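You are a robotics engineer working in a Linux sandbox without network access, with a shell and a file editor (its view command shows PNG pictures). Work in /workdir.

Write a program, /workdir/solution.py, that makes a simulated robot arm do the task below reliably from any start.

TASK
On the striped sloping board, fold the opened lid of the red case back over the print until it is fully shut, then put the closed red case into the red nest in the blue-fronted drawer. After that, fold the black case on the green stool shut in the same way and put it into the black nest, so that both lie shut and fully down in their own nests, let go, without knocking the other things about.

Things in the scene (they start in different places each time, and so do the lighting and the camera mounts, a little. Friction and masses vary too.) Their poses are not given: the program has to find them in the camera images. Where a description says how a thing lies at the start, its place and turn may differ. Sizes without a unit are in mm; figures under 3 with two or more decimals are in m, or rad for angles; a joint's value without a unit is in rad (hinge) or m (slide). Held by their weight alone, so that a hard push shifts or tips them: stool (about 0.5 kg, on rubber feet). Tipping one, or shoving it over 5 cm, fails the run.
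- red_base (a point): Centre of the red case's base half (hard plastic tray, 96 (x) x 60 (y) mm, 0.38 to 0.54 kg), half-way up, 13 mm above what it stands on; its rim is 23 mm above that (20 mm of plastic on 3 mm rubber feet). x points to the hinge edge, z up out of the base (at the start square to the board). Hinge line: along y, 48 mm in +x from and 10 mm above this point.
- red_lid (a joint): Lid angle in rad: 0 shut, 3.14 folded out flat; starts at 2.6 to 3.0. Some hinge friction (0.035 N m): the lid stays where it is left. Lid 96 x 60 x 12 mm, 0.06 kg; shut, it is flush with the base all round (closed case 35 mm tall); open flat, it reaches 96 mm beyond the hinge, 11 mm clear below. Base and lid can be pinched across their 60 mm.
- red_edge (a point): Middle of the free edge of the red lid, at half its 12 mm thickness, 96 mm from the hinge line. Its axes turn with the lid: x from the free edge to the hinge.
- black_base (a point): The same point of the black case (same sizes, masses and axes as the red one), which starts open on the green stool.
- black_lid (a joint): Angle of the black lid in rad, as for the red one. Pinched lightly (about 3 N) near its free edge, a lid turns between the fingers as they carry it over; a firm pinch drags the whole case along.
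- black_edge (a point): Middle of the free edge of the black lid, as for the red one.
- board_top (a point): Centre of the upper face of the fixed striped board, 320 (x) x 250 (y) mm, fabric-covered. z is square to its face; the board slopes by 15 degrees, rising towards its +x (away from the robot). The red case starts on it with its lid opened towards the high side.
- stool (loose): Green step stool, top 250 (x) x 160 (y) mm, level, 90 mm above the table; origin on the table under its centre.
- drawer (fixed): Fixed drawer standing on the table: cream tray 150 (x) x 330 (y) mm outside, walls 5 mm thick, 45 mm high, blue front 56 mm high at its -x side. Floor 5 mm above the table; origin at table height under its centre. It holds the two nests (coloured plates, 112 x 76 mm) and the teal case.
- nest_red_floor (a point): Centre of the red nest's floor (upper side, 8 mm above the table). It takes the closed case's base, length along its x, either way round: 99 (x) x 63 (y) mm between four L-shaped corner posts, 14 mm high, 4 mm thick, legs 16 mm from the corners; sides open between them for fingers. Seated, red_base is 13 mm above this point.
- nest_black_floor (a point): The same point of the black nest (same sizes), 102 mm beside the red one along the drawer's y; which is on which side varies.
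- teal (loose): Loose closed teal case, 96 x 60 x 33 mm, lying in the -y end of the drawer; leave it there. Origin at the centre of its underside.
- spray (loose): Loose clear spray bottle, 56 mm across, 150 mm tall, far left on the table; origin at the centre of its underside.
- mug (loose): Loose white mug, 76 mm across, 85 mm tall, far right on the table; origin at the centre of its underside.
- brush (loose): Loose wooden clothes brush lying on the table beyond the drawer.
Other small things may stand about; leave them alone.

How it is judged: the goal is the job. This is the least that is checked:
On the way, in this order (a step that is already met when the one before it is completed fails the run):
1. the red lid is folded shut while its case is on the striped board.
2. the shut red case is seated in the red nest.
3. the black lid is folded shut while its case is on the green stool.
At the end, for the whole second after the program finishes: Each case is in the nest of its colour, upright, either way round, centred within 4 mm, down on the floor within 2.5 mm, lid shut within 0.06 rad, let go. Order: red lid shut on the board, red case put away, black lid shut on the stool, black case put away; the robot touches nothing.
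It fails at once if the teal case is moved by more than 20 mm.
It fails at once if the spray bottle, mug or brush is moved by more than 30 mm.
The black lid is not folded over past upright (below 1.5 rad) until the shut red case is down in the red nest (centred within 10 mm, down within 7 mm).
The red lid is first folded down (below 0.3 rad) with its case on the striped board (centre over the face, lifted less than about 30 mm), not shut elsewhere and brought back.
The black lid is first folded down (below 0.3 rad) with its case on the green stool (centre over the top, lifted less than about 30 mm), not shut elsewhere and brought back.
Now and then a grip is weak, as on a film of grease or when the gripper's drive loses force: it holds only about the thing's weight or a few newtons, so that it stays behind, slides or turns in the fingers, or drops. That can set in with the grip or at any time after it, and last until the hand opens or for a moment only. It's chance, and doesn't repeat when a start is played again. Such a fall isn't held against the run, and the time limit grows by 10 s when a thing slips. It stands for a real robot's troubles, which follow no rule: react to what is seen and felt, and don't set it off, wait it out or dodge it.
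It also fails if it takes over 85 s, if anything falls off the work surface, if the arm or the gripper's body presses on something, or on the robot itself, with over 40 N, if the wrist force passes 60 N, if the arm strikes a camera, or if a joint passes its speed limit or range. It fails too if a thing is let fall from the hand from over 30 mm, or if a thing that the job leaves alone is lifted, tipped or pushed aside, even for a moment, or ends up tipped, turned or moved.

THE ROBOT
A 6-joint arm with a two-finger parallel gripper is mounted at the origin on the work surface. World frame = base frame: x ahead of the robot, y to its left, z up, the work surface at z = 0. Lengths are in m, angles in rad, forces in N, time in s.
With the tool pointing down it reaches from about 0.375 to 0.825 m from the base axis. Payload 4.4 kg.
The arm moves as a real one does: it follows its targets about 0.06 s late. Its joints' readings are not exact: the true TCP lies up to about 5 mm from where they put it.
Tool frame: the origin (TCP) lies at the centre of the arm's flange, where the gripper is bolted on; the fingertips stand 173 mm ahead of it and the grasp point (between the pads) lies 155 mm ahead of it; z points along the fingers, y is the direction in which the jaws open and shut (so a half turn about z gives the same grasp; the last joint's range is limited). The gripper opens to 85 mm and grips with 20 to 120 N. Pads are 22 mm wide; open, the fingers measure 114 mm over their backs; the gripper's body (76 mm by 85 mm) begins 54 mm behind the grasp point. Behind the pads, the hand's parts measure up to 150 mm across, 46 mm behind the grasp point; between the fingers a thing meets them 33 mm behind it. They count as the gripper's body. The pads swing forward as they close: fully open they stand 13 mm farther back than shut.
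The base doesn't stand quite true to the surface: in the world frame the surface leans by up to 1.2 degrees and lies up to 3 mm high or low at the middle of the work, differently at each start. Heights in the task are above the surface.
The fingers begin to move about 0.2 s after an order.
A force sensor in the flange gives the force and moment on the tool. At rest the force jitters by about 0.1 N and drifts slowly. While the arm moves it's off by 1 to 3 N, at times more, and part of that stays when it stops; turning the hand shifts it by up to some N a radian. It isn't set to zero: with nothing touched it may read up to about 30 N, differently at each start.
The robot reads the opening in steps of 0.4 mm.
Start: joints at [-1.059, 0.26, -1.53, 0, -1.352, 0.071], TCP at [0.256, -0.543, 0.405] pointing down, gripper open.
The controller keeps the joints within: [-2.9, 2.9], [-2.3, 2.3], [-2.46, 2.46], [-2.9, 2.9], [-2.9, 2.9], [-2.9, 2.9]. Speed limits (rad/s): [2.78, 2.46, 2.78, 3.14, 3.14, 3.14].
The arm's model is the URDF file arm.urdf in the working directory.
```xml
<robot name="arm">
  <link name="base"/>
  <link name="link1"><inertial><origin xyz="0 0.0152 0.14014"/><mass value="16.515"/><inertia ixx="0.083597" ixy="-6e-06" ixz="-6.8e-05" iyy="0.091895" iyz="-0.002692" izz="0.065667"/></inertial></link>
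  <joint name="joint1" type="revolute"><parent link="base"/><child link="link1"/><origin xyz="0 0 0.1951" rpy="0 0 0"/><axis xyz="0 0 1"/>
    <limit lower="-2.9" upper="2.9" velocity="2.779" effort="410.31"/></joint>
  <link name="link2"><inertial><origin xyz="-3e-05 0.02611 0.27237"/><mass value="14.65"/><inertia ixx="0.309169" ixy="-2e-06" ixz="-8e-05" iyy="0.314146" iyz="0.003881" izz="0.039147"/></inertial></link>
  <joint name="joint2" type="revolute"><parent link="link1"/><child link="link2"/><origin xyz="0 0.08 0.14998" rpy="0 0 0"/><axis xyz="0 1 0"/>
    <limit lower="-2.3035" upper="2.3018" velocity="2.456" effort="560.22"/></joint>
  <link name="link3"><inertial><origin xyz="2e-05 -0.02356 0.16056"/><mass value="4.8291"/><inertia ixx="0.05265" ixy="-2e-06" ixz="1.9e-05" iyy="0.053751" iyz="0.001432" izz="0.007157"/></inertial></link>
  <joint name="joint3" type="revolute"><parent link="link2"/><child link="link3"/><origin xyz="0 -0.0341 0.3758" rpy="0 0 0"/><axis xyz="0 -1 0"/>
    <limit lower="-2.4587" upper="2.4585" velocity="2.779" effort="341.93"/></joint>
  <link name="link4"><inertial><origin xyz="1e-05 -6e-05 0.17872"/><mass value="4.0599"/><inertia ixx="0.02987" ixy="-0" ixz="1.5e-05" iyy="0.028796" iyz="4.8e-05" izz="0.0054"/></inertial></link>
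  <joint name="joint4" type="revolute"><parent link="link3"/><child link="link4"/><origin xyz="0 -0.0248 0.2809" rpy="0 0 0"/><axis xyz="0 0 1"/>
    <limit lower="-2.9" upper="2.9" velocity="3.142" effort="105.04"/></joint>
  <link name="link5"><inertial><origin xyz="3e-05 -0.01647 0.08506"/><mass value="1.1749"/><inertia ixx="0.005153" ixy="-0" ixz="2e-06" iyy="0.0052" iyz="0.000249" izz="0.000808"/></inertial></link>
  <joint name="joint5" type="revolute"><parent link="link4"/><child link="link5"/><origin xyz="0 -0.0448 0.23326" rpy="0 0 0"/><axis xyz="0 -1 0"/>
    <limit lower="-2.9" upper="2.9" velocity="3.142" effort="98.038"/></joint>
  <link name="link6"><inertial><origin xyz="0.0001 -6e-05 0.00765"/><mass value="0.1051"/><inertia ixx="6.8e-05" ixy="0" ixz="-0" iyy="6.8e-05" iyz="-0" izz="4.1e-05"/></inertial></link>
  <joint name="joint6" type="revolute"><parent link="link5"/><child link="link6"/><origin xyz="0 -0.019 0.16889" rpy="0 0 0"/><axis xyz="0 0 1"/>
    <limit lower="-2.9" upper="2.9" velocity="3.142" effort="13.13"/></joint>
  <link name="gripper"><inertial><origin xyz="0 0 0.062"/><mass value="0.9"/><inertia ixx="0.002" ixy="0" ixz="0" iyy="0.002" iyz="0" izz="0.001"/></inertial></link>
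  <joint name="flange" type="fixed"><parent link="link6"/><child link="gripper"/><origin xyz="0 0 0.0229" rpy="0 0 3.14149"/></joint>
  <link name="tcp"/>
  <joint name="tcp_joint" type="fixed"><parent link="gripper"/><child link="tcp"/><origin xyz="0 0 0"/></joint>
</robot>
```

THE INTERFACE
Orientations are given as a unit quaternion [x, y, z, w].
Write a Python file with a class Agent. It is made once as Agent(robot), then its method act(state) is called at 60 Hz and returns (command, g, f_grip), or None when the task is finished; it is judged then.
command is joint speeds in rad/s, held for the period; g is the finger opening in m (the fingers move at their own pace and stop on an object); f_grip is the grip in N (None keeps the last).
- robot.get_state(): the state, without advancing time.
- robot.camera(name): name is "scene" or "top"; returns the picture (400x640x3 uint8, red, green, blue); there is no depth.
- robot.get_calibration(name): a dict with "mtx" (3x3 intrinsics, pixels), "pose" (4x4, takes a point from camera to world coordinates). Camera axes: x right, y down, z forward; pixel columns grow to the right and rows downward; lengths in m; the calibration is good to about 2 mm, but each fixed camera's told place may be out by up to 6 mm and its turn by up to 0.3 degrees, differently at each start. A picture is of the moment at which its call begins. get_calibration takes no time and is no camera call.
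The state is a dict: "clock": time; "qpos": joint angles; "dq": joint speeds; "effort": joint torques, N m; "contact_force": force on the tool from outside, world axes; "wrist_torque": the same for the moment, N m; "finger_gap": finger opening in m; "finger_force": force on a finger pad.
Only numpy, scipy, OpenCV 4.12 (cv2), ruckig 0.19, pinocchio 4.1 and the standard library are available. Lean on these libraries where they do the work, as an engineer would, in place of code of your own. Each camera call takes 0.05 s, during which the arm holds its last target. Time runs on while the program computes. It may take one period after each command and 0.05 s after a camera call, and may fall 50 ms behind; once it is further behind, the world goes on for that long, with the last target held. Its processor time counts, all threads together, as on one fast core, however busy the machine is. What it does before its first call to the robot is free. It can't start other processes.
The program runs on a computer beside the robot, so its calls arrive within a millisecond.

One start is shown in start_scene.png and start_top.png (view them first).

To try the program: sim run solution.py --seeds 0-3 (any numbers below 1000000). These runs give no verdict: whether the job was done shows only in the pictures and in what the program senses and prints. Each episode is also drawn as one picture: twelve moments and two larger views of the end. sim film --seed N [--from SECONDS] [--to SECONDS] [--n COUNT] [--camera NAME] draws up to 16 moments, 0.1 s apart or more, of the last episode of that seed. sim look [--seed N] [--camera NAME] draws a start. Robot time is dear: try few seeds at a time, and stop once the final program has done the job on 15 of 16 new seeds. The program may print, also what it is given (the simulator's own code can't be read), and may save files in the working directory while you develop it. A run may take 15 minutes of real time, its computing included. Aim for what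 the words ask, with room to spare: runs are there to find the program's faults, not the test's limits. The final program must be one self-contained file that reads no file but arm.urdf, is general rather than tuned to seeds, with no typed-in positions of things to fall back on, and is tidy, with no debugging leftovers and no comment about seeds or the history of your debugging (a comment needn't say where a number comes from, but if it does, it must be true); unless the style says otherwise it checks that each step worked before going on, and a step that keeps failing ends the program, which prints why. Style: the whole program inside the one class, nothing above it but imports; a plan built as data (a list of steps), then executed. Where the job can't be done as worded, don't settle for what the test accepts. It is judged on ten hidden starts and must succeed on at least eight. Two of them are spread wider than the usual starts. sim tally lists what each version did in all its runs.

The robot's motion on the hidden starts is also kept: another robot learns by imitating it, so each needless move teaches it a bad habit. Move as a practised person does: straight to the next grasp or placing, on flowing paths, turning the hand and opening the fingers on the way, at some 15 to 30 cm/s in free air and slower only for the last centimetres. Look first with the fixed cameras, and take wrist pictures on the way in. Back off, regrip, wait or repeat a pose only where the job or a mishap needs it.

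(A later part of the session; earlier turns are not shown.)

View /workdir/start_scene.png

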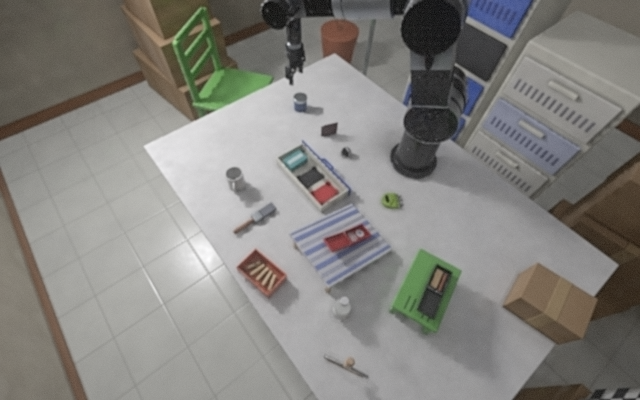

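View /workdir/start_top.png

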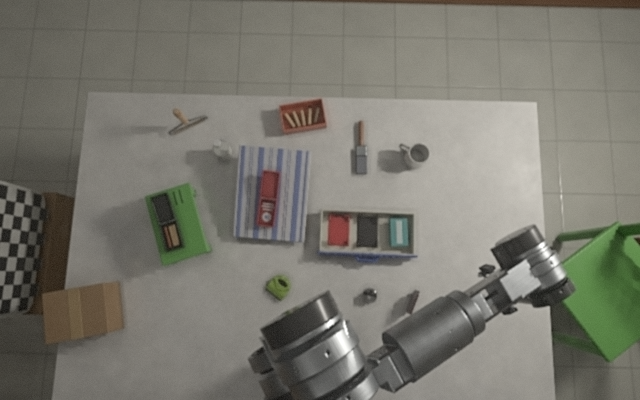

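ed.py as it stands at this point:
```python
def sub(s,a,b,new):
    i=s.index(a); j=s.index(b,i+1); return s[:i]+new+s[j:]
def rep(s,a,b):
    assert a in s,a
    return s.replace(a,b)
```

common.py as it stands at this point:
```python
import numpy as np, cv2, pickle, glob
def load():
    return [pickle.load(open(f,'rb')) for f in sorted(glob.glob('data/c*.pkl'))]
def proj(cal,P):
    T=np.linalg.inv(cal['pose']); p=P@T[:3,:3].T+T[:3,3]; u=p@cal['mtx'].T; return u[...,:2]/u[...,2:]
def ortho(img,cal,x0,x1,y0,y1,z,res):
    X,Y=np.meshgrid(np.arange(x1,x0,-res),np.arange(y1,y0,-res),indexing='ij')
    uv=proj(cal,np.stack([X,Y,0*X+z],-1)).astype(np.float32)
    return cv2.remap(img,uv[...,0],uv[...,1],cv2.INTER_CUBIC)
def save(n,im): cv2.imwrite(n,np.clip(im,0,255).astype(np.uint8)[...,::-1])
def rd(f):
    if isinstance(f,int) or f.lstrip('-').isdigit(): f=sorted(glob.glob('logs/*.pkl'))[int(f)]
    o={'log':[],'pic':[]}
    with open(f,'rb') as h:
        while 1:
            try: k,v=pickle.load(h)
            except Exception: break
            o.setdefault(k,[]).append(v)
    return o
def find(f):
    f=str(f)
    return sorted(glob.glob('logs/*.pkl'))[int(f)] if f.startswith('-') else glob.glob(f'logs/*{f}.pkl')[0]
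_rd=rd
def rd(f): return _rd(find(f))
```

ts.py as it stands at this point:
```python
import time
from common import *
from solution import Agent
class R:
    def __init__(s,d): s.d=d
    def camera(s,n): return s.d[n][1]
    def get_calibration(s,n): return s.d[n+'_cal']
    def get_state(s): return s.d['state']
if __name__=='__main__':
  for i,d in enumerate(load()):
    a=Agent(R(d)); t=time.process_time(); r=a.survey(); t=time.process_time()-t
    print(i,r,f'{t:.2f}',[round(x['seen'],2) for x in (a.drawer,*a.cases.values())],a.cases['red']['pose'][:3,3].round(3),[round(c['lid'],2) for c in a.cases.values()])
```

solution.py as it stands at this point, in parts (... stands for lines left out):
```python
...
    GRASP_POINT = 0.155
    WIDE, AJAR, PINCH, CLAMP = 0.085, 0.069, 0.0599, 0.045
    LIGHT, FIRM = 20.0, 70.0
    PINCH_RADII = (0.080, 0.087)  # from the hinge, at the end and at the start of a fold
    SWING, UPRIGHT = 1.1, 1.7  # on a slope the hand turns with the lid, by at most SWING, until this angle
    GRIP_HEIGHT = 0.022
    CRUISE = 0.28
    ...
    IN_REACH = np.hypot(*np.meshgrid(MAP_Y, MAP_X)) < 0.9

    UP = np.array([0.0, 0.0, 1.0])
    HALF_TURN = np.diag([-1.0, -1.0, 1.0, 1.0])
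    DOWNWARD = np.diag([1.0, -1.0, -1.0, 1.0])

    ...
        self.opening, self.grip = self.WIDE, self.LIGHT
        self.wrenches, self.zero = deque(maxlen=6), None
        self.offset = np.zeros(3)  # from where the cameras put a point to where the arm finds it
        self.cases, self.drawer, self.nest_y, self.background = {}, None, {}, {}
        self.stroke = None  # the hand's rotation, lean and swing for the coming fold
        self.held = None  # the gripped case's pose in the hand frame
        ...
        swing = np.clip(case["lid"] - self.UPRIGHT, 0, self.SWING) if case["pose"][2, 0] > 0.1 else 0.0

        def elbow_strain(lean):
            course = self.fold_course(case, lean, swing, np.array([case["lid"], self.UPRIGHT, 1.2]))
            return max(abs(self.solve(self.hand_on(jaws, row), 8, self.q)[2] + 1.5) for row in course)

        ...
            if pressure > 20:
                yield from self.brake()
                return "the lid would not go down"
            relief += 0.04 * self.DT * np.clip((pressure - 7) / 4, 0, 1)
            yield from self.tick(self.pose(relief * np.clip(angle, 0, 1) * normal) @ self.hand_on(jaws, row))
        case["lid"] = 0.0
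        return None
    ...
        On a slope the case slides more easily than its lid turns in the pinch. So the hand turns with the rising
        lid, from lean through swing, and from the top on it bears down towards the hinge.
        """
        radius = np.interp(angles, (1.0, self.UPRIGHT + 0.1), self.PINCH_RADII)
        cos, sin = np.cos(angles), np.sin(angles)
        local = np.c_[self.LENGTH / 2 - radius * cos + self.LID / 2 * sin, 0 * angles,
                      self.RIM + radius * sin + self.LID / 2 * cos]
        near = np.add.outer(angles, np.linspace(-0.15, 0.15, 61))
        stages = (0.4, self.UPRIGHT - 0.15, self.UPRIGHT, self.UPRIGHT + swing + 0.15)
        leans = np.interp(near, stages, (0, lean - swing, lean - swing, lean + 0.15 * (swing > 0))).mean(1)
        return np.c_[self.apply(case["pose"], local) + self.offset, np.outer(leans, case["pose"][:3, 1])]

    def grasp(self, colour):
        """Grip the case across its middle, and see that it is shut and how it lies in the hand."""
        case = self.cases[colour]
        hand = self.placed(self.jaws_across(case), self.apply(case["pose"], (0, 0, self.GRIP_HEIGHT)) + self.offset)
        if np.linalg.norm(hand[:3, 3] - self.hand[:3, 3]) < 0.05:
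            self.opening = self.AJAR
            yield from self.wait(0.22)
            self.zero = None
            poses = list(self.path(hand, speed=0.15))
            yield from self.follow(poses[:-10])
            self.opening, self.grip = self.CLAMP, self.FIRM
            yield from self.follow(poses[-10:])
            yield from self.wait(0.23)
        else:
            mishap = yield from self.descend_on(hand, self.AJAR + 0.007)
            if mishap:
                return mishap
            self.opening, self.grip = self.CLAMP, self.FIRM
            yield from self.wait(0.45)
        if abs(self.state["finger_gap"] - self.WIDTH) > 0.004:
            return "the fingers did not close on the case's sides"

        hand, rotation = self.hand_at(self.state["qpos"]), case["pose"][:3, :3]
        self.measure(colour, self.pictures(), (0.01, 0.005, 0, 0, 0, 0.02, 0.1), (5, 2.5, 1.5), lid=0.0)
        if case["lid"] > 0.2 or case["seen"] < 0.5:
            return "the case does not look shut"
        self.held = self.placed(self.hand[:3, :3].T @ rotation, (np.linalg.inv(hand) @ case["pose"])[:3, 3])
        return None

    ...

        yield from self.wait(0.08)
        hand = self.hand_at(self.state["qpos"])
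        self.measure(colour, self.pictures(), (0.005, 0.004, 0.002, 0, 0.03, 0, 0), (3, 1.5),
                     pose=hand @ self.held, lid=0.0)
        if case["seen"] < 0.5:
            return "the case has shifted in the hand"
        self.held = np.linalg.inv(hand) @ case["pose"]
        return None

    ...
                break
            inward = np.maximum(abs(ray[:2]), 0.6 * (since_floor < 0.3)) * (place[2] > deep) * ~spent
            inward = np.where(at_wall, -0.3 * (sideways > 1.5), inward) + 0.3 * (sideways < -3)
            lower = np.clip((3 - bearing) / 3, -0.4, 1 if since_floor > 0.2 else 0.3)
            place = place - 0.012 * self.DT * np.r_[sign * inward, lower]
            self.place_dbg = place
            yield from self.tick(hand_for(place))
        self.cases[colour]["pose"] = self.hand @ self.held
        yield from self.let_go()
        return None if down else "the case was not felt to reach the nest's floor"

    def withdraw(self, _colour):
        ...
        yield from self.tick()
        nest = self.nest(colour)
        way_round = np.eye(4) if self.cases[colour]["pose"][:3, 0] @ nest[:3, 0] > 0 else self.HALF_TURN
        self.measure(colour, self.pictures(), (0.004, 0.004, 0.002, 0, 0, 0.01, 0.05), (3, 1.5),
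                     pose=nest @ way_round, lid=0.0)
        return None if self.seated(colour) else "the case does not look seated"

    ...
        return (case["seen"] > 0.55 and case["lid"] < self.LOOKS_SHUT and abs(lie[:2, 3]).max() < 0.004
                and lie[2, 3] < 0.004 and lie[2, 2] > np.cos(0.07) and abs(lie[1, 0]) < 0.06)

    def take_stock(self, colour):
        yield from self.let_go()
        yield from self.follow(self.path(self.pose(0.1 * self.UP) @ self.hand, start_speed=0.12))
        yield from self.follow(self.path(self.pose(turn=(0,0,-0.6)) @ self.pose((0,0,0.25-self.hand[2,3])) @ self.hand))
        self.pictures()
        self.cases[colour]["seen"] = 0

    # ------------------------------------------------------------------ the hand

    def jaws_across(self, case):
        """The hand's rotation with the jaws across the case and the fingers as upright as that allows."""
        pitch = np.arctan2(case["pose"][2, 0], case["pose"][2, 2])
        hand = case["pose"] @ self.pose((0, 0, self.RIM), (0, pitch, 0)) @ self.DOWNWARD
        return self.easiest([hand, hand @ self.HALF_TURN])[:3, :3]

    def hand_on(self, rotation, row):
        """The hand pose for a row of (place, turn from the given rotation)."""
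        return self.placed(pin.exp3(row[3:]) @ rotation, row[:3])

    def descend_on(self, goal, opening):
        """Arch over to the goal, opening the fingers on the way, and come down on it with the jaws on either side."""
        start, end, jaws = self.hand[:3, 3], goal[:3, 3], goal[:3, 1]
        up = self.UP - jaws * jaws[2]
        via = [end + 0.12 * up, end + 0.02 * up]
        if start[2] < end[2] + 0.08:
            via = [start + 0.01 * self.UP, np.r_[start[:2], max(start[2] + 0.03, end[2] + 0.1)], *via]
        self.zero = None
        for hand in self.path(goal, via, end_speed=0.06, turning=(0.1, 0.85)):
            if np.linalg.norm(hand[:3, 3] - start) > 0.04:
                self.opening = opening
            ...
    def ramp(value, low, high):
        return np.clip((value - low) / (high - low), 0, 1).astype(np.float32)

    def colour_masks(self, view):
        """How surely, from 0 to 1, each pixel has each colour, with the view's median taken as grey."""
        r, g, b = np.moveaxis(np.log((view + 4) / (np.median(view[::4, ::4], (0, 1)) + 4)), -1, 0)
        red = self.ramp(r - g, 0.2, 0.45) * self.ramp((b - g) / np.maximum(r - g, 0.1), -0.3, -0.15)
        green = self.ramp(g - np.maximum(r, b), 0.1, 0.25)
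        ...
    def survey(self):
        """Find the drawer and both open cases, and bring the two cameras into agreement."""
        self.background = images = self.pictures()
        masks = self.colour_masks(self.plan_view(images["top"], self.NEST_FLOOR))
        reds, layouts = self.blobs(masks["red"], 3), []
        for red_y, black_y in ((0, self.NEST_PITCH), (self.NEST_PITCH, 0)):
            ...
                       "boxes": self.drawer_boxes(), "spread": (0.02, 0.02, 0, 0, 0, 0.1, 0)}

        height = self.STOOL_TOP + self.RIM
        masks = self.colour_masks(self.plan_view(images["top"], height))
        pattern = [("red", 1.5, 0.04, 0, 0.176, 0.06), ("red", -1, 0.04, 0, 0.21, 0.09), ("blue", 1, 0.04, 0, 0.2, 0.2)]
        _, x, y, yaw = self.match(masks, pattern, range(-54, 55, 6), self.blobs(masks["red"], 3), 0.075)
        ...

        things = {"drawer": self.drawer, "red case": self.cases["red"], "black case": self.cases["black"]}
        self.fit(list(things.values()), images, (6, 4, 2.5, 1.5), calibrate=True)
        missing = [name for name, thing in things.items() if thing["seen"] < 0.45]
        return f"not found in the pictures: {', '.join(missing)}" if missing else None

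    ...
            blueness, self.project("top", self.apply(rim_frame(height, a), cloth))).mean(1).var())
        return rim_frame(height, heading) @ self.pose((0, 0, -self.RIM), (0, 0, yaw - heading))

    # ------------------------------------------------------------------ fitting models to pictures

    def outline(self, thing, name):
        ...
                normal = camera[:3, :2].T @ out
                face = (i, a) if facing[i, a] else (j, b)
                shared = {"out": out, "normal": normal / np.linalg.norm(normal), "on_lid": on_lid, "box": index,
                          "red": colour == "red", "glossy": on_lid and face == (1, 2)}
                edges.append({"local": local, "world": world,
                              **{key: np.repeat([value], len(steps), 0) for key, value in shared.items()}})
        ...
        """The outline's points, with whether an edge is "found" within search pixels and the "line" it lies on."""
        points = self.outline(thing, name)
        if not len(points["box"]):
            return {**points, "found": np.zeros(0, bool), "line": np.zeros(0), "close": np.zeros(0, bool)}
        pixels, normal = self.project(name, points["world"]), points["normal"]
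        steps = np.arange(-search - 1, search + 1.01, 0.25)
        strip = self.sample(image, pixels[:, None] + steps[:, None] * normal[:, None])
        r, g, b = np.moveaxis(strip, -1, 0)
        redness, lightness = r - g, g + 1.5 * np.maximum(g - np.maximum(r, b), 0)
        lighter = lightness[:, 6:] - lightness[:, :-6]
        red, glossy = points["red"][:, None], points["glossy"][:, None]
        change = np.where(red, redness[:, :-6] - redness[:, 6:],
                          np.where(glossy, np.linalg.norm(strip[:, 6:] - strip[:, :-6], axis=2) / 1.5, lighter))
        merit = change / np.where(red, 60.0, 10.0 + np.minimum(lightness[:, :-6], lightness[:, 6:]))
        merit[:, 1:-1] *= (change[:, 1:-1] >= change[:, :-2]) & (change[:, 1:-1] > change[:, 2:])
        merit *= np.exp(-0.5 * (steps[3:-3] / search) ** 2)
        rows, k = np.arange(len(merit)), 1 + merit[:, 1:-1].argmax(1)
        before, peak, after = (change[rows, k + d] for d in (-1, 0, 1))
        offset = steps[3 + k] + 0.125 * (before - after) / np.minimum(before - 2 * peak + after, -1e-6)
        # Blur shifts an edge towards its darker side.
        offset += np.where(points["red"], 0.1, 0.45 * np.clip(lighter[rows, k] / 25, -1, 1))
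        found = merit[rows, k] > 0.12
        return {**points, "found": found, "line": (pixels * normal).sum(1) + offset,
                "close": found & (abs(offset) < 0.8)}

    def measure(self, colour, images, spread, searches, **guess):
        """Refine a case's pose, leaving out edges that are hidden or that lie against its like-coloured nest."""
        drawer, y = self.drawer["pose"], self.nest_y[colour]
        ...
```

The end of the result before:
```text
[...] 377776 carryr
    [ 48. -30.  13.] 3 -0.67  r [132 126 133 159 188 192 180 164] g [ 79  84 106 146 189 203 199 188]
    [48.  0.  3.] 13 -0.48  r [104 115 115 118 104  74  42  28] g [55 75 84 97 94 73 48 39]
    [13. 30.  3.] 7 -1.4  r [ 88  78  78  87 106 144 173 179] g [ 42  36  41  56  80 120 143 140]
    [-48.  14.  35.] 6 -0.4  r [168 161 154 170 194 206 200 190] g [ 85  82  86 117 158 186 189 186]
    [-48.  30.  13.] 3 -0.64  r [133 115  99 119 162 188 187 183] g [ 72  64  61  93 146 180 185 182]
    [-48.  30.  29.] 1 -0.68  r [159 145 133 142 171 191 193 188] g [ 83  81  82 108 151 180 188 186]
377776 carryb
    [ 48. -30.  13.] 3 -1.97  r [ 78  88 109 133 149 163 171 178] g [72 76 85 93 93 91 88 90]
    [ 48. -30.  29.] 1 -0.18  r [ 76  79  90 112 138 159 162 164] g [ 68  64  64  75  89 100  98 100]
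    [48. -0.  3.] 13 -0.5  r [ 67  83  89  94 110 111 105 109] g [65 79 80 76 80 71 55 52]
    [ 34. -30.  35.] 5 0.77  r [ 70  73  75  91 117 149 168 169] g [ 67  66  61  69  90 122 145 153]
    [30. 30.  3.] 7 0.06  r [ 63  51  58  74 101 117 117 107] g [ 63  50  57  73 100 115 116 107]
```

```bash
cd /workdir; python3 - <<'E'
from ed import *
s=open('solution.py').read()
# fold
s=rep(s,"SWING, UPRIGHT = 1.1, 1.7","SWING, UPRIGHT = 1.1, 1.65")
s=rep(s,"stages = (0.4, self.UPRIGHT - 0.15,","stages = (0.3, self.UPRIGHT - 0.35,")
s=rep(s,"np.array([case[\"lid\"], self.UPRIGHT, 1.2])","np.array([case[\"lid\"], self.UPRIGHT, 1.2, 0.8])")
s=rep(s,"(1.0, self.UPRIGHT + 0.1), self.PINCH_RADII","(1.1, 1.9), self.PINCH_RADII")
s=rep(s,"(0.080, 0.087)","(0.081, 0.087)")
s=rep(s,"            relief += 0.04 * self.DT * np.clip((pressure - 7) / 4, 0, 1)\n","""            bear_down = swing > 0 and 1.1 < angle < 1.95 and pressure < 3 and relief > -0.008
            relief += self.DT * (0.04 * np.clip((pressure - 8) / 4, 0, 1) - 0.025 * bear_down)
""")
s=sub(s,"    def grasp(self","        if abs(self.state[\"finger_gap\"] - self.WIDTH) > 0.004",'''    def grasp(self, colour):
        """Grip the case across its middle, and see that it is shut and how it lies in the hand."""
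        case = self.cases[colour]
        astride = self.state["finger_gap"] < self.WIDTH + 0.002 and self.state["finger_force"] > 0
        if astride:
            self.opening = self.AJAR
            yield from self.wait(0.1)
            slid = [case["pose"] @ self.pose((x, 0, 0)) for x in np.arange(-0.04, 0.017, 0.008)]
            self.measure(colour, self.pictures(), slid, (0.006, 0.004, 0, 0, 0, 0, 0), (2.5,))
            while self.state["finger_force"] > 0 and self.state["finger_gap"] < self.WIDTH + 0.002:
                yield from self.tick()
        middle = self.apply(case["pose"], (0, 0, self.GRIP_HEIGHT)) + self.offset
        hand = self.placed(self.jaws_across(case), middle)
        if astride:
            jaws, self.zero = hand[:3, 1], None
            poses = list(self.path(self.pose(jaws * (jaws @ (self.hand[:3, 3] - middle))) @ hand, speed=0.15))
            yield from self.follow(poses[:-10])
            self.opening, self.grip = self.CLAMP, self.FIRM
            yield from self.follow(poses[-10:])
            yield from self.wait(0.23)
        else:
            mishap = yield from self.descend_on(hand, self.AJAR + 0.008)
            if mishap:
                return mishap
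            self.opening, self.grip = self.CLAMP, self.FIRM
            yield from self.wait(0.45)
''')
s=rep(s,'''self.measure(colour, self.pictures(), (0.01, 0.005, 0, 0, 0, 0.02, 0.1), (5, 2.5, 1.5), lid=0.0)
        if case["lid"] > 0.2 or case["seen"] < 0.5:''','''self.measure(colour, self.pictures(), [case["pose"]], (0.005, 0.005, 0, 0, 0, 0.02, 0.1), (3, 1.5))
        if case["lid"] > 0.2 or case["seen"] < 0.45:''')
s=sub(s,"        self.measure(colour, self.pictures(), (0.005, 0.004, 0.002","        self.held = np.linalg.inv(hand) @ case",'''        images, expected = self.pictures(), hand @ self.held
        self.measure(colour, images, [expected], (0.004, 0.003, 0.002, 0, 0.02, 0, 0), (2.5, 1.5))
        if case["seen"] < 0.45:
            pads = self.pose((0, 0, self.GRIP_HEIGHT))
            slipped = [expected @ pads @ self.pose((0, 0, -sunk), (0, pitch, 0)) @ np.linalg.inv(pads)
                       for sunk in (0, 0.005, 0.01) for pitch in np.arange(-0.45, 0.46, 0.15)]
            self.measure(colour, images, slipped, (0.004, 0.002, 0.004, 0, 0.08, 0, 0), (2.5, 1.5))
            if case["seen"] < 0.55:
                case["pose"] = expected
                return "the case has shifted in the hand"
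''')
s=rep(s,'''self.measure(colour, self.pictures(), (0.004, 0.004, 0.002, 0, 0, 0.01, 0.05), (3, 1.5),
                     pose=nest @ way_round, lid=0.0)''','''self.measure(colour, self.pictures(), [nest @ way_round], (0.004, 0.004, 0.002, 0, 0, 0.01, 0.05), (3, 1.5))''')
s=rep(s,"1 if since_floor > 0.2 else 0.3)","0.3 if since_floor < 0.2 else 1 if place[2] > deep else 0.65)")
s=rep(s,'''        self.cases[colour]["pose"] = self.hand @ self.held
        yield from self.let_go()''','''        self.cases[colour]["pose"] = self.hand @ self.held
        yield from self.tick(self.pose(0.0005 * self.UP) @ self.hand)
        yield from self.let_go()''')
s=sub(s,"    def take_stock","    # ------------------------------------------------------------------ the hand",'''    def take_stock(self, colour):
        """After a mishap: put down whatever is held, move out of the cameras' way and find the case afresh."""
        if self.held is not None and not self.empty_handed():
            yield from self.set_down()
        if self.state["finger_force"] > 0:
            yield from self.let_go()
        self.held = self.zero = None
        start, (x, y) = self.hand[:3, 3], self.cases[colour]["pose"][:2, 3]
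        bearing = np.arctan2(y, x) - 0.65
        end = np.array([0.47 * np.cos(bearing), 0.47 * np.sin(bearing), 0.24])
        jaws = np.arctan2(-self.hand[0, 1], self.hand[1, 1])
        aside = self.pose(end, (0, 0, jaws + np.pi + bearing - np.arctan2(start[1], start[0]))) @ self.DOWNWARD
        via = [start + 0.01 * self.UP, np.r_[start[:2], max(start[2] + 0.04, end[2])]]
        goal = self.easiest([aside, aside @ self.HALF_TURN])
        yield from self.follow(self.path(goal, via, start_speed=0.1, turning=(0.3, 1)))
        self.relocate(colour, self.pictures())

    def set_down(self):
        """Lower the hand until what it holds is borne by something else."""
        for period in range(400):
            if period in (0, 20):
                self.tare()
            if self.felt()[0][2] > 3.5 or self.empty_handed():
                break
            yield from self.tick(self.pose(-min(period / 10, 1) * 0.025 * self.DT * self.UP) @ self.hand)
        yield from self.tick(self.pose(0.001 * self.UP) @ self.hand)

''')
# edges
s=sub(s,"        r, g, b = np.moveaxis(strip","        merit[:, 1:-1] *=",'''        r, g, b = np.moveaxis(strip, -1, 0)
        # A shade that rises from the thing to its surroundings; glare can reverse that, so any change counts a bit.
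        shade = np.where(points["red"][:, None], 1.3 * g - 0.7 * r,
                         np.maximum(r, g) + 1.5 * np.maximum(g - np.maximum(r, b), 0))
        any_change = np.linalg.norm(strip[:, 6:] - strip[:, :-6], axis=2)
        change = np.maximum(shade[:, 6:] - shade[:, :-6], np.where(points["glossy"], 0.6, 0.3)[:, None] * any_change)
        lighter = g[:, 6:] - g[:, :-6]
        merit = change / np.where(points["red"][:, None], 70.0, 10.0 + np.minimum(shade[:, :-6], shade[:, 6:]))
''')
s=rep(s,'''offset += np.where(points["red"], 0.1, 0.45 * np.clip(lighter[rows, k] / 25, -1, 1))''','''offset += np.where(points["red"], 0.3, 0.4) * np.clip(lighter[rows, k] / 25, -1, 1)''')
s=rep(s,'''"glossy": on_lid and face == (1, 2)}''','''"glossy": colour == "black" and on_lid and face == (1, 2)}''')
s=sub(s,"    def measure(","    def fit(",'''    def measure(self, colour, images, guesses, spread, searches, lid=0.0):
        """Refine the best of some guesses at a case's pose, ignoring edges that are hidden or lie against its nest."""
        case, y = self.cases[colour], self.nest_y[colour]
        fixtures = [(self.drawer["pose"], low, high) for _, _, low, high in self.drawer["boxes"]]
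        nest = [(frame, low, high) for frame, low, high in fixtures[3:] if abs((low[1] + high[1]) / 2 - y) < 0.04]
        case.update(lid=lid, spread=spread, covers=self.arm_boxes() + fixtures[:3], backdrops=nest)

        def agreement(pose):
            views = [self.find_edges({**case, "pose": pose}, name, image, 2) for name, image in images.items()]
            support = np.concatenate([points["support"] for points in views])
            return support.sum() / max(len(support), 12)

        case["pose"] = max(guesses, key=agreement) if len(guesses) > 1 else guesses[0]
        self.fit([case], images, searches)

''')
s=rep(s,'''"line": np.zeros(0), "close": np.zeros(0, bool)}''','''"line": np.zeros(0), "close": np.zeros(0, bool),
                    "support": np.zeros(0)}''')
s=rep(s,'''"close": found & (abs(offset) < 0.8)}''','''"close": found & (abs(offset) < 0.8), "support": np.minimum(merit[rows, k], 0.5)}''')
# relocate
s=rep(s,"    # ------------------------------------------------------------------ fitting models",'''    def corners(self, thing):
        """The corners of each of a thing's boxes, in the world."""
        frames = self.frames(thing)
        return [self.apply(frames[on_lid], np.where(self.CORNERS, high, low)) for _, on_lid, low, high in thing["boxes"]]

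    def silhouette(self, name, boxes, origin, shape):
        """Mask of the pixels that some boxes, given by their corners, cover in a window of a camera's picture."""
        mask = np.zeros(shape, np.uint8)
        for pixels in ((self.project(name, np.array(boxes)) - origin) * 16).astype(np.int32):
            cv2.fillConvexPoly(mask, cv2.convexHull(pixels), 1, shift=4)
        return mask

    def evidence(self, colour, name, image):
        """Per pixel, positive where the case seems to be, negative where it seems not to be, else zero."""
        def likeness(picture):
            masks = self.colour_masks(picture, self.sample(picture, self.project(name, self.work_area())))
            mask = masks["red"] if colour == "red" else self.ramp(masks["black"], 0.45, 0.85) + masks["tan"] * at_start
            return cv2.morphologyEx(np.minimum(mask, 1), cv2.MORPH_CLOSE, np.ones((5, 5)))

        shape = image.shape[:2]
        at_start = cv2.dilate(self.silhouette(name, self.corners(self.starts[colour]), 0, shape), np.ones((5, 5)))
        arm = [self.apply(frame, np.where(self.CORNERS, high, low)) for frame, low, high in self.arm_boxes()]
        changed = self.ramp(cv2.blur(abs(image - self.background[name]).max(2), (3, 3)), 12, 30)
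        was_alike = likeness(self.background[name]) * (1 - at_start) * (1 - changed)
        seems = likeness(image) * (1 - 0.65 * was_alike) + 0.25 * changed
        return ((np.minimum(seems, 1) - 0.35) * (1 - self.silhouette(name, arm, 0, shape))).astype(np.float32)

    def work_area(self):
        x, y = np.meshgrid(np.arange(0.2, 0.85, 0.01), np.arange(-0.5, 0.6, 0.01))
        return np.stack([x, y, 0 * x], -1)

    def relocate(self, colour, images):
        """Find a case that has slipped or fallen, near where it was last known, whatever its lid and tilt."""
        case, eye = self.cases[colour], self.cameras["top"][1][:3, 3]
        evidence = {name: self.evidence(colour, name, image) for name, image in images.items()}
        _, x, y, yaw = self.match({"case": self.plan_view(evidence["top"], 0.08)}, [("case", 1, 0, 0, 0.096, 0.06)],
                                  range(0, 180, 15), [case["pose"][:2, 3]], 0.16)
        spot = np.array([x, y, 0.08])
        origins = {name: np.round(self.project(name, spot)) - 70 for name in images}
        windows = {name: cv2.getRectSubPix(evidence[name], (141, 141), tuple(origins[name] + 70)) for name in images}

        def posed(p):
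            along, across, height, turn, pitch, roll, lid = p
            point = eye + (spot - eye) * (eye[2] - height - self.RIM) / (eye[2] - spot[2])
            pose = self.pose(point, (0, 0, yaw + turn)) @ self.pose((along, across, 0), (roll, pitch, 0))
            return {**case, "pose": pose @ self.pose((0, 0, -self.RIM)), "lid": max(lid, 0)}

        def cost(p):
            boxes = self.corners(posed(p))
            return 15 * np.hypot(p[4], p[5]) + 3 * max(p[6], 0) - sum(
                np.vdot(window, self.silhouette(name, boxes, origins[name], window.shape))
                for name, window in windows.items())

        results = [differential_evolution(
            cost, [(-0.1, 0.03), (-0.03, 0.03), (0, 0.13), (turn - 0.5, turn + 0.5), (-0.6, 0.6), (-0.6, 0.6), (-1, 3.1)],
            popsize=6, maxiter=45, recombination=0.9, polish=False, seed=0) for turn in (0, np.pi)]
        found = posed(min(results, key=lambda result: result.fun).x)
        self.measure(colour, images, [found["pose"]], (0.005, 0.005, 0.005, 0.1, 0.1, 0.1, 0.15), (3, 2), found["lid"])

        up = case["pose"][:3, 2]
        support = max((start["pose"][:3, 2] for start in self.starts.values()), key=lambda normal: normal @ up)
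        if support @ up > np.cos(0.1):
            flat = self.placed(pin.exp3(np.cross(up, support)) @ case["pose"][:3, :3], case["pose"][:3, 3])
            self.measure(colour, images, [flat], (0.005, 0.005, 0.005, 0, 0, 0.05, 0.1), (2, 1.5), case["lid"])

    # ------------------------------------------------------------------ fitting models''')
s=rep(s,'''    def colour_masks(self, view):
        """How surely, from 0 to 1, each pixel has each colour, with the view's median taken as grey."""
        r, g, b = np.moveaxis(np.log((view + 4) / (np.median(view[::4, ::4], (0, 1)) + 4)), -1, 0)''','''    def colour_masks(self, view, grey):
        """How surely, from 0 to 1, each pixel of a view has each colour."""
        r, g, b = np.moveaxis(np.log((view + 4) / (grey + 4)), -1, 0)''')
s=rep(s,"self.colour_masks(picture, self.sample(picture, self.project(name, self.work_area())))","self.colour_masks(picture, self.table_grey(name, picture))")
s=sub(s,"    def work_area","    def relocate","")
s=rep(s,"    def colour_masks",'''    def table_grey(self, name, image):
        x, y = np.meshgrid(self.MAP_X[::6], self.MAP_Y[::6])
        return np.median(self.sample(image, self.project(name, np.stack([x, y, 0 * x], -1))), (0, 1))

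    def colour_masks''')
s=rep(s,'''        masks = self.colour_masks(self.plan_view(images["top"], self.NEST_FLOOR))''','''        grey = self.table_grey("top", images["top"])
        masks = self.colour_masks(self.plan_view(images["top"], self.NEST_FLOOR), grey)''')
s=rep(s,'''self.plan_view(images["top"], height))''','''self.plan_view(images["top"], height), grey)''')
s=rep(s,"        missing = [name","        self.starts = {colour: dict(case) for colour, case in self.cases.items()}\n        missing = [name")
s=rep(s,"self.cases, self.drawer, self.nest_y, self.background = {}, None, {}, {}","self.cases, self.starts, self.drawer, self.nest_y, self.background = {}, {}, None, {}, {}")
s=rep(s,"    HALF_TURN =","    CORNERS = np.array(list(itertools.product((False, True), repeat=3)))\n    HALF_TURN =")
open('solution.py','w').write(s)
E
cat > rl.py <<'E'
# offline relocation test on logged pictures: log tag colour
import sys,time,copy
from common import *
from solution import Agent
np.set_printoptions(precision=1,suppress=True,linewidth=200)
def agent(f):
    o=rd(f); p0=o['pic'][0]
    class R:
        def camera(s,n): return p0[2][n]
        def get_calibration(s,n): return dict(mtx=p0[4][n][0],pose=p0[4][n][1])
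        def get_state(s): return p0[3]['state']
    a=Agent(R()); a.survey(); return a,o
def tile(a,th,im,S=4,W=40):
    o=[]
    for n in a.CAMERAS:
        c=a.project(n,a.apply(th['pose'],[0,0,0.02])).astype(int)
        pad=cv2.copyMakeBorder(im[n],W,W,W,W,0)
        cr=cv2.resize(pad[c[1]:c[1]+2*W,c[0]:c[0]+2*W],None,fx=S,fy=S,interpolation=cv2.INTER_CUBIC)*1.2
        e=a.find_edges(th,n,im[n].astype(np.float32),1.5)
        for p,ok in zip((a.project(n,e['world'])-c+W+0.5)*S-0.5,e['close']): cv2.circle(cr,tuple(np.round(p).astype(int)),1,(255,255,0) if ok else (0,0,255),-1)
        o.append(cr)
    return np.vstack(o)
if __name__=='__main__':
  T=[]
  for spec in sys.argv[1:]:
    f,tag,col=spec.split(':'); a,o=agent(f)
    for p in [p for p in o['pic'] if p[0]==tag]:
        a.state=p[3]['state']
        prev=[r for r in o['log'] if r[0]<p[3]['t'] and r[1]!=tag]
        if tag.startswith('check'): a.cases[col]['pose']=a.nest(col)
        elif prev: a.cases[col]['pose']=a.pose(prev[-1][2][:3,3])
        t=time.process_time(); a.relocate(col,{k:v.astype(np.float32) for k,v in p[2].items()}); t=time.process_time()-t
        c=a.cases[col]; print(spec,f"{t:.1f}s seen {c['seen']:.2f} lid {c['lid']:.2f}",c['pose'][:3,3]*1e3,'start',a.starts[col]['pose'][:3,3]*1e3,round(a.starts[col]['lid'],2),'tilt',np.degrees(c['pose'][:2,2]),'nest',(np.linalg.inv(a.nest(col))@c['pose'])[:3,3]*1e3,a.seated(col))
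        T.append(tile(a,c,p[2]))
  while len(T)>6 and len(T)%6: T.append(T[0]*0)
  save('t.png',np.vstack([np.hstack(T[i:i+6]) for i in range(0,len(T),6)]))
E
OMP_NUM_THREADS=1 python3 rl.py 766307:take_stockr:red 655545:take_stockr:red 632947:take_stockr:red 175129:take_stockr:red 145639:take_stockr:red 377776:take_stockb:black 753170:checkr:red 963946:checkr:red 377776:checkr:red 753170::black 963946::black 377776::red;  OMP_NUM_THREADS=1 python3 ts.py | sed 's/np.float64//g'
```

View /workdir/t.png

```text
766307:take_stockr:red 0.6s seen 0.86 lid 1.74 [439.3 164.3  62.6] start [442.7 164.6  60.6] 2.8 tilt [-14.7  -2.2] nest [-192.6  316.8   55.5] False
655545:take_stockr:red 0.4s seen 0.82 lid 1.78 [485.7  15.3  61.8] start [491.8  14.8  61.8] 2.71 tilt [-15.    1.4] nest [-114.7  268.2   55.6] False
632947:take_stockr:red 0.4s seen 0.94 lid 1.95 [406.3 145.   46.5] start [435.4 142.8  53.2] 2.85 tilt [-15.5  -0.2] nest [-74.7 313.8  42.5] False
175129:take_stockr:red 0.4s seen 0.98 lid 1.82 [536.6 157.7  55.5] start [549.4 153.4  59.7] 2.69 tilt [-15.    1.8] nest [ 30.9 439.8  48.9] False
145639:take_stockr:red 0.3s seen 0.88 lid 0.07 [519.  160.5  53.4] start [549.4 153.4  59.7] 2.69 tilt [-9.9 -1.7] nest [ 13.5 443.2  46.9] False
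377776:take_stockb:black 0.4s seen 0.46 lid 0.90 [468.  -65.7   3.1] start [405.9 434.8  85.8] 2.91 tilt [12.8 12.5] nest [-5.4  3.6 -1.6] False
753170:checkr:red 0.4s seen 0.98 lid 0.19 [ 615.6 -156.5    8.8] start [442.7 164.6  60.6] 2.8 tilt [-0.  -0.1] nest [6.  9.2 2.2] False
963946:checkr:red 0.4s seen 0.83 lid 0.31 [ 569.  -270.7    6.7] start [491.8  14.8  61.8] 2.71 tilt [ 9.1 24.4] nest [-5.7 -9.5  3.4] False
377776:checkr:red 0.3s seen 0.83 lid 0.23 [ 470.3 -161.8    1.2] start [435.4 142.8  53.2] 2.85 tilt [  6.8 -17.1] nest [ 0.6  9.7 -3.6] False
753170::black 0.4s seen 0.72 lid 3.06 [397.8 422.2  92.7] start [398.2 426.3  89.5] 2.8 tilt [ 0.7 21.8] nest [-252.3  673.1   85.2] False
963946::black 0.4s seen 0.78 lid 2.92 [493.4 345.1 116.5] start [461.5 251.2  90.8] 2.77 tilt [-16.  -15.9] nest [-137.1  699.9  106.4] False
377776::red 0.4s seen 0.82 lid 2.90 [523.3 133.6  96.6] start [435.4 142.8  53.2] 2.85 tilt [-32.2  -3.5] nest [ 43.2 307.   91.2] False
0 None 0.70 [(1.0), (0.95), (0.95)] [0.43  0.058 0.065] [(2.97), (2.66)]
1 None 0.65 [(1.0), (0.93), (0.83)] [0.443 0.165 0.061] [(2.8), (2.8)]
2 None 0.65 [(1.0), (0.87), (0.93)] [0.491 0.015 0.061] [(2.71), (2.77)]
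3 None 0.61 [(0.99), (0.95), (0.77)] [0.436 0.143 0.053] [(2.85), (2.9)]
4 None 0.63 [(1.0), (0.97), (0.82)] [0.55  0.153 0.06 ] [(2.69), (2.71)]
5 None 0.65 [(0.97), (0.92), (0.83)] [0.535 0.023 0.055] [(2.76), (2.77)]
6 None 0.64 [(1.0), (0.86), (0.82)] [0.475 0.154 0.058] [(2.93), (2.6)]
7 None 0.64 [(0.99), (0.94), (0.91)] [0.575 0.026 0.063] [(2.79), (2.91)]
8 None 0.63 [(1.0), (0.92), (0.84)] [0.539 0.044 0.062] [(2.72), (2.85)]
9 None 0.63 [(1.0), (0.91), (0.93)] [0.467 0.158 0.06 ] [(2.91), (2.7)]
10 None 0.64 [(1.0), (0.87), (0.91)] [0.532 0.106 0.062] [(2.78), (2.82)]
11 None 0.65 [(1.0), (0.87), (0.94)] [ 0.429 -0.004  0.058] [(2.83), (2.71)]
12 None 0.64 [(0.98), (0.9), (0.92)] [0.497 0.163 0.058] [(2.86), (2.83)]
13 None 0.56 [(0.87), (0.84), (0.86)] [0.536 0.162 0.055] [(2.84), (2.89)]
14 None 0.64 [(0.96), (0.88), (0.89)] [0.429 0.006 0.06 ] [(2.69), (2.85)]
15 None 0.76 [(0.96), (0.92), (0.9)] [0.597 0.086 0.058] [(2.59), (2.98)]
16 None 0.65 [(0.94), (0.86), (0.93)] [0.487 0.163 0.061] [(2.72), (2.6)]
17 None 0.68 [(1.0), (0.96), (0.96)] [ 0.527 -0.059  0.056] [(2.71), (2.64)]
18 None 0.61 [(0.98), (0.93), (0.81)] [0.491 0.057 0.055] [(2.84), (2.67)]
19 None 0.64 [(0.98), (0.82), (0.92)] [0.511 0.126 0.065] [(2.6), (2.79)]
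20 None 0.64 [(0.99), (0.88), (0.94)] [ 0.521 -0.06   0.06 ] [(2.82), (2.8)]
21 None 0.70 [(0.99), (0.93), (0.87)] [0.501 0.222 0.062] [(2.75), (2.88)]
22 None 0.66 [(1.0), (0.74), (0.94)] [0.532 0.085 0.057] [(2.94), (2.84)]
23 None 0.60 [(0.99), (0.81), (0.93)] [0.453 0.134 0.061] [(2.87), (2.84)]
```

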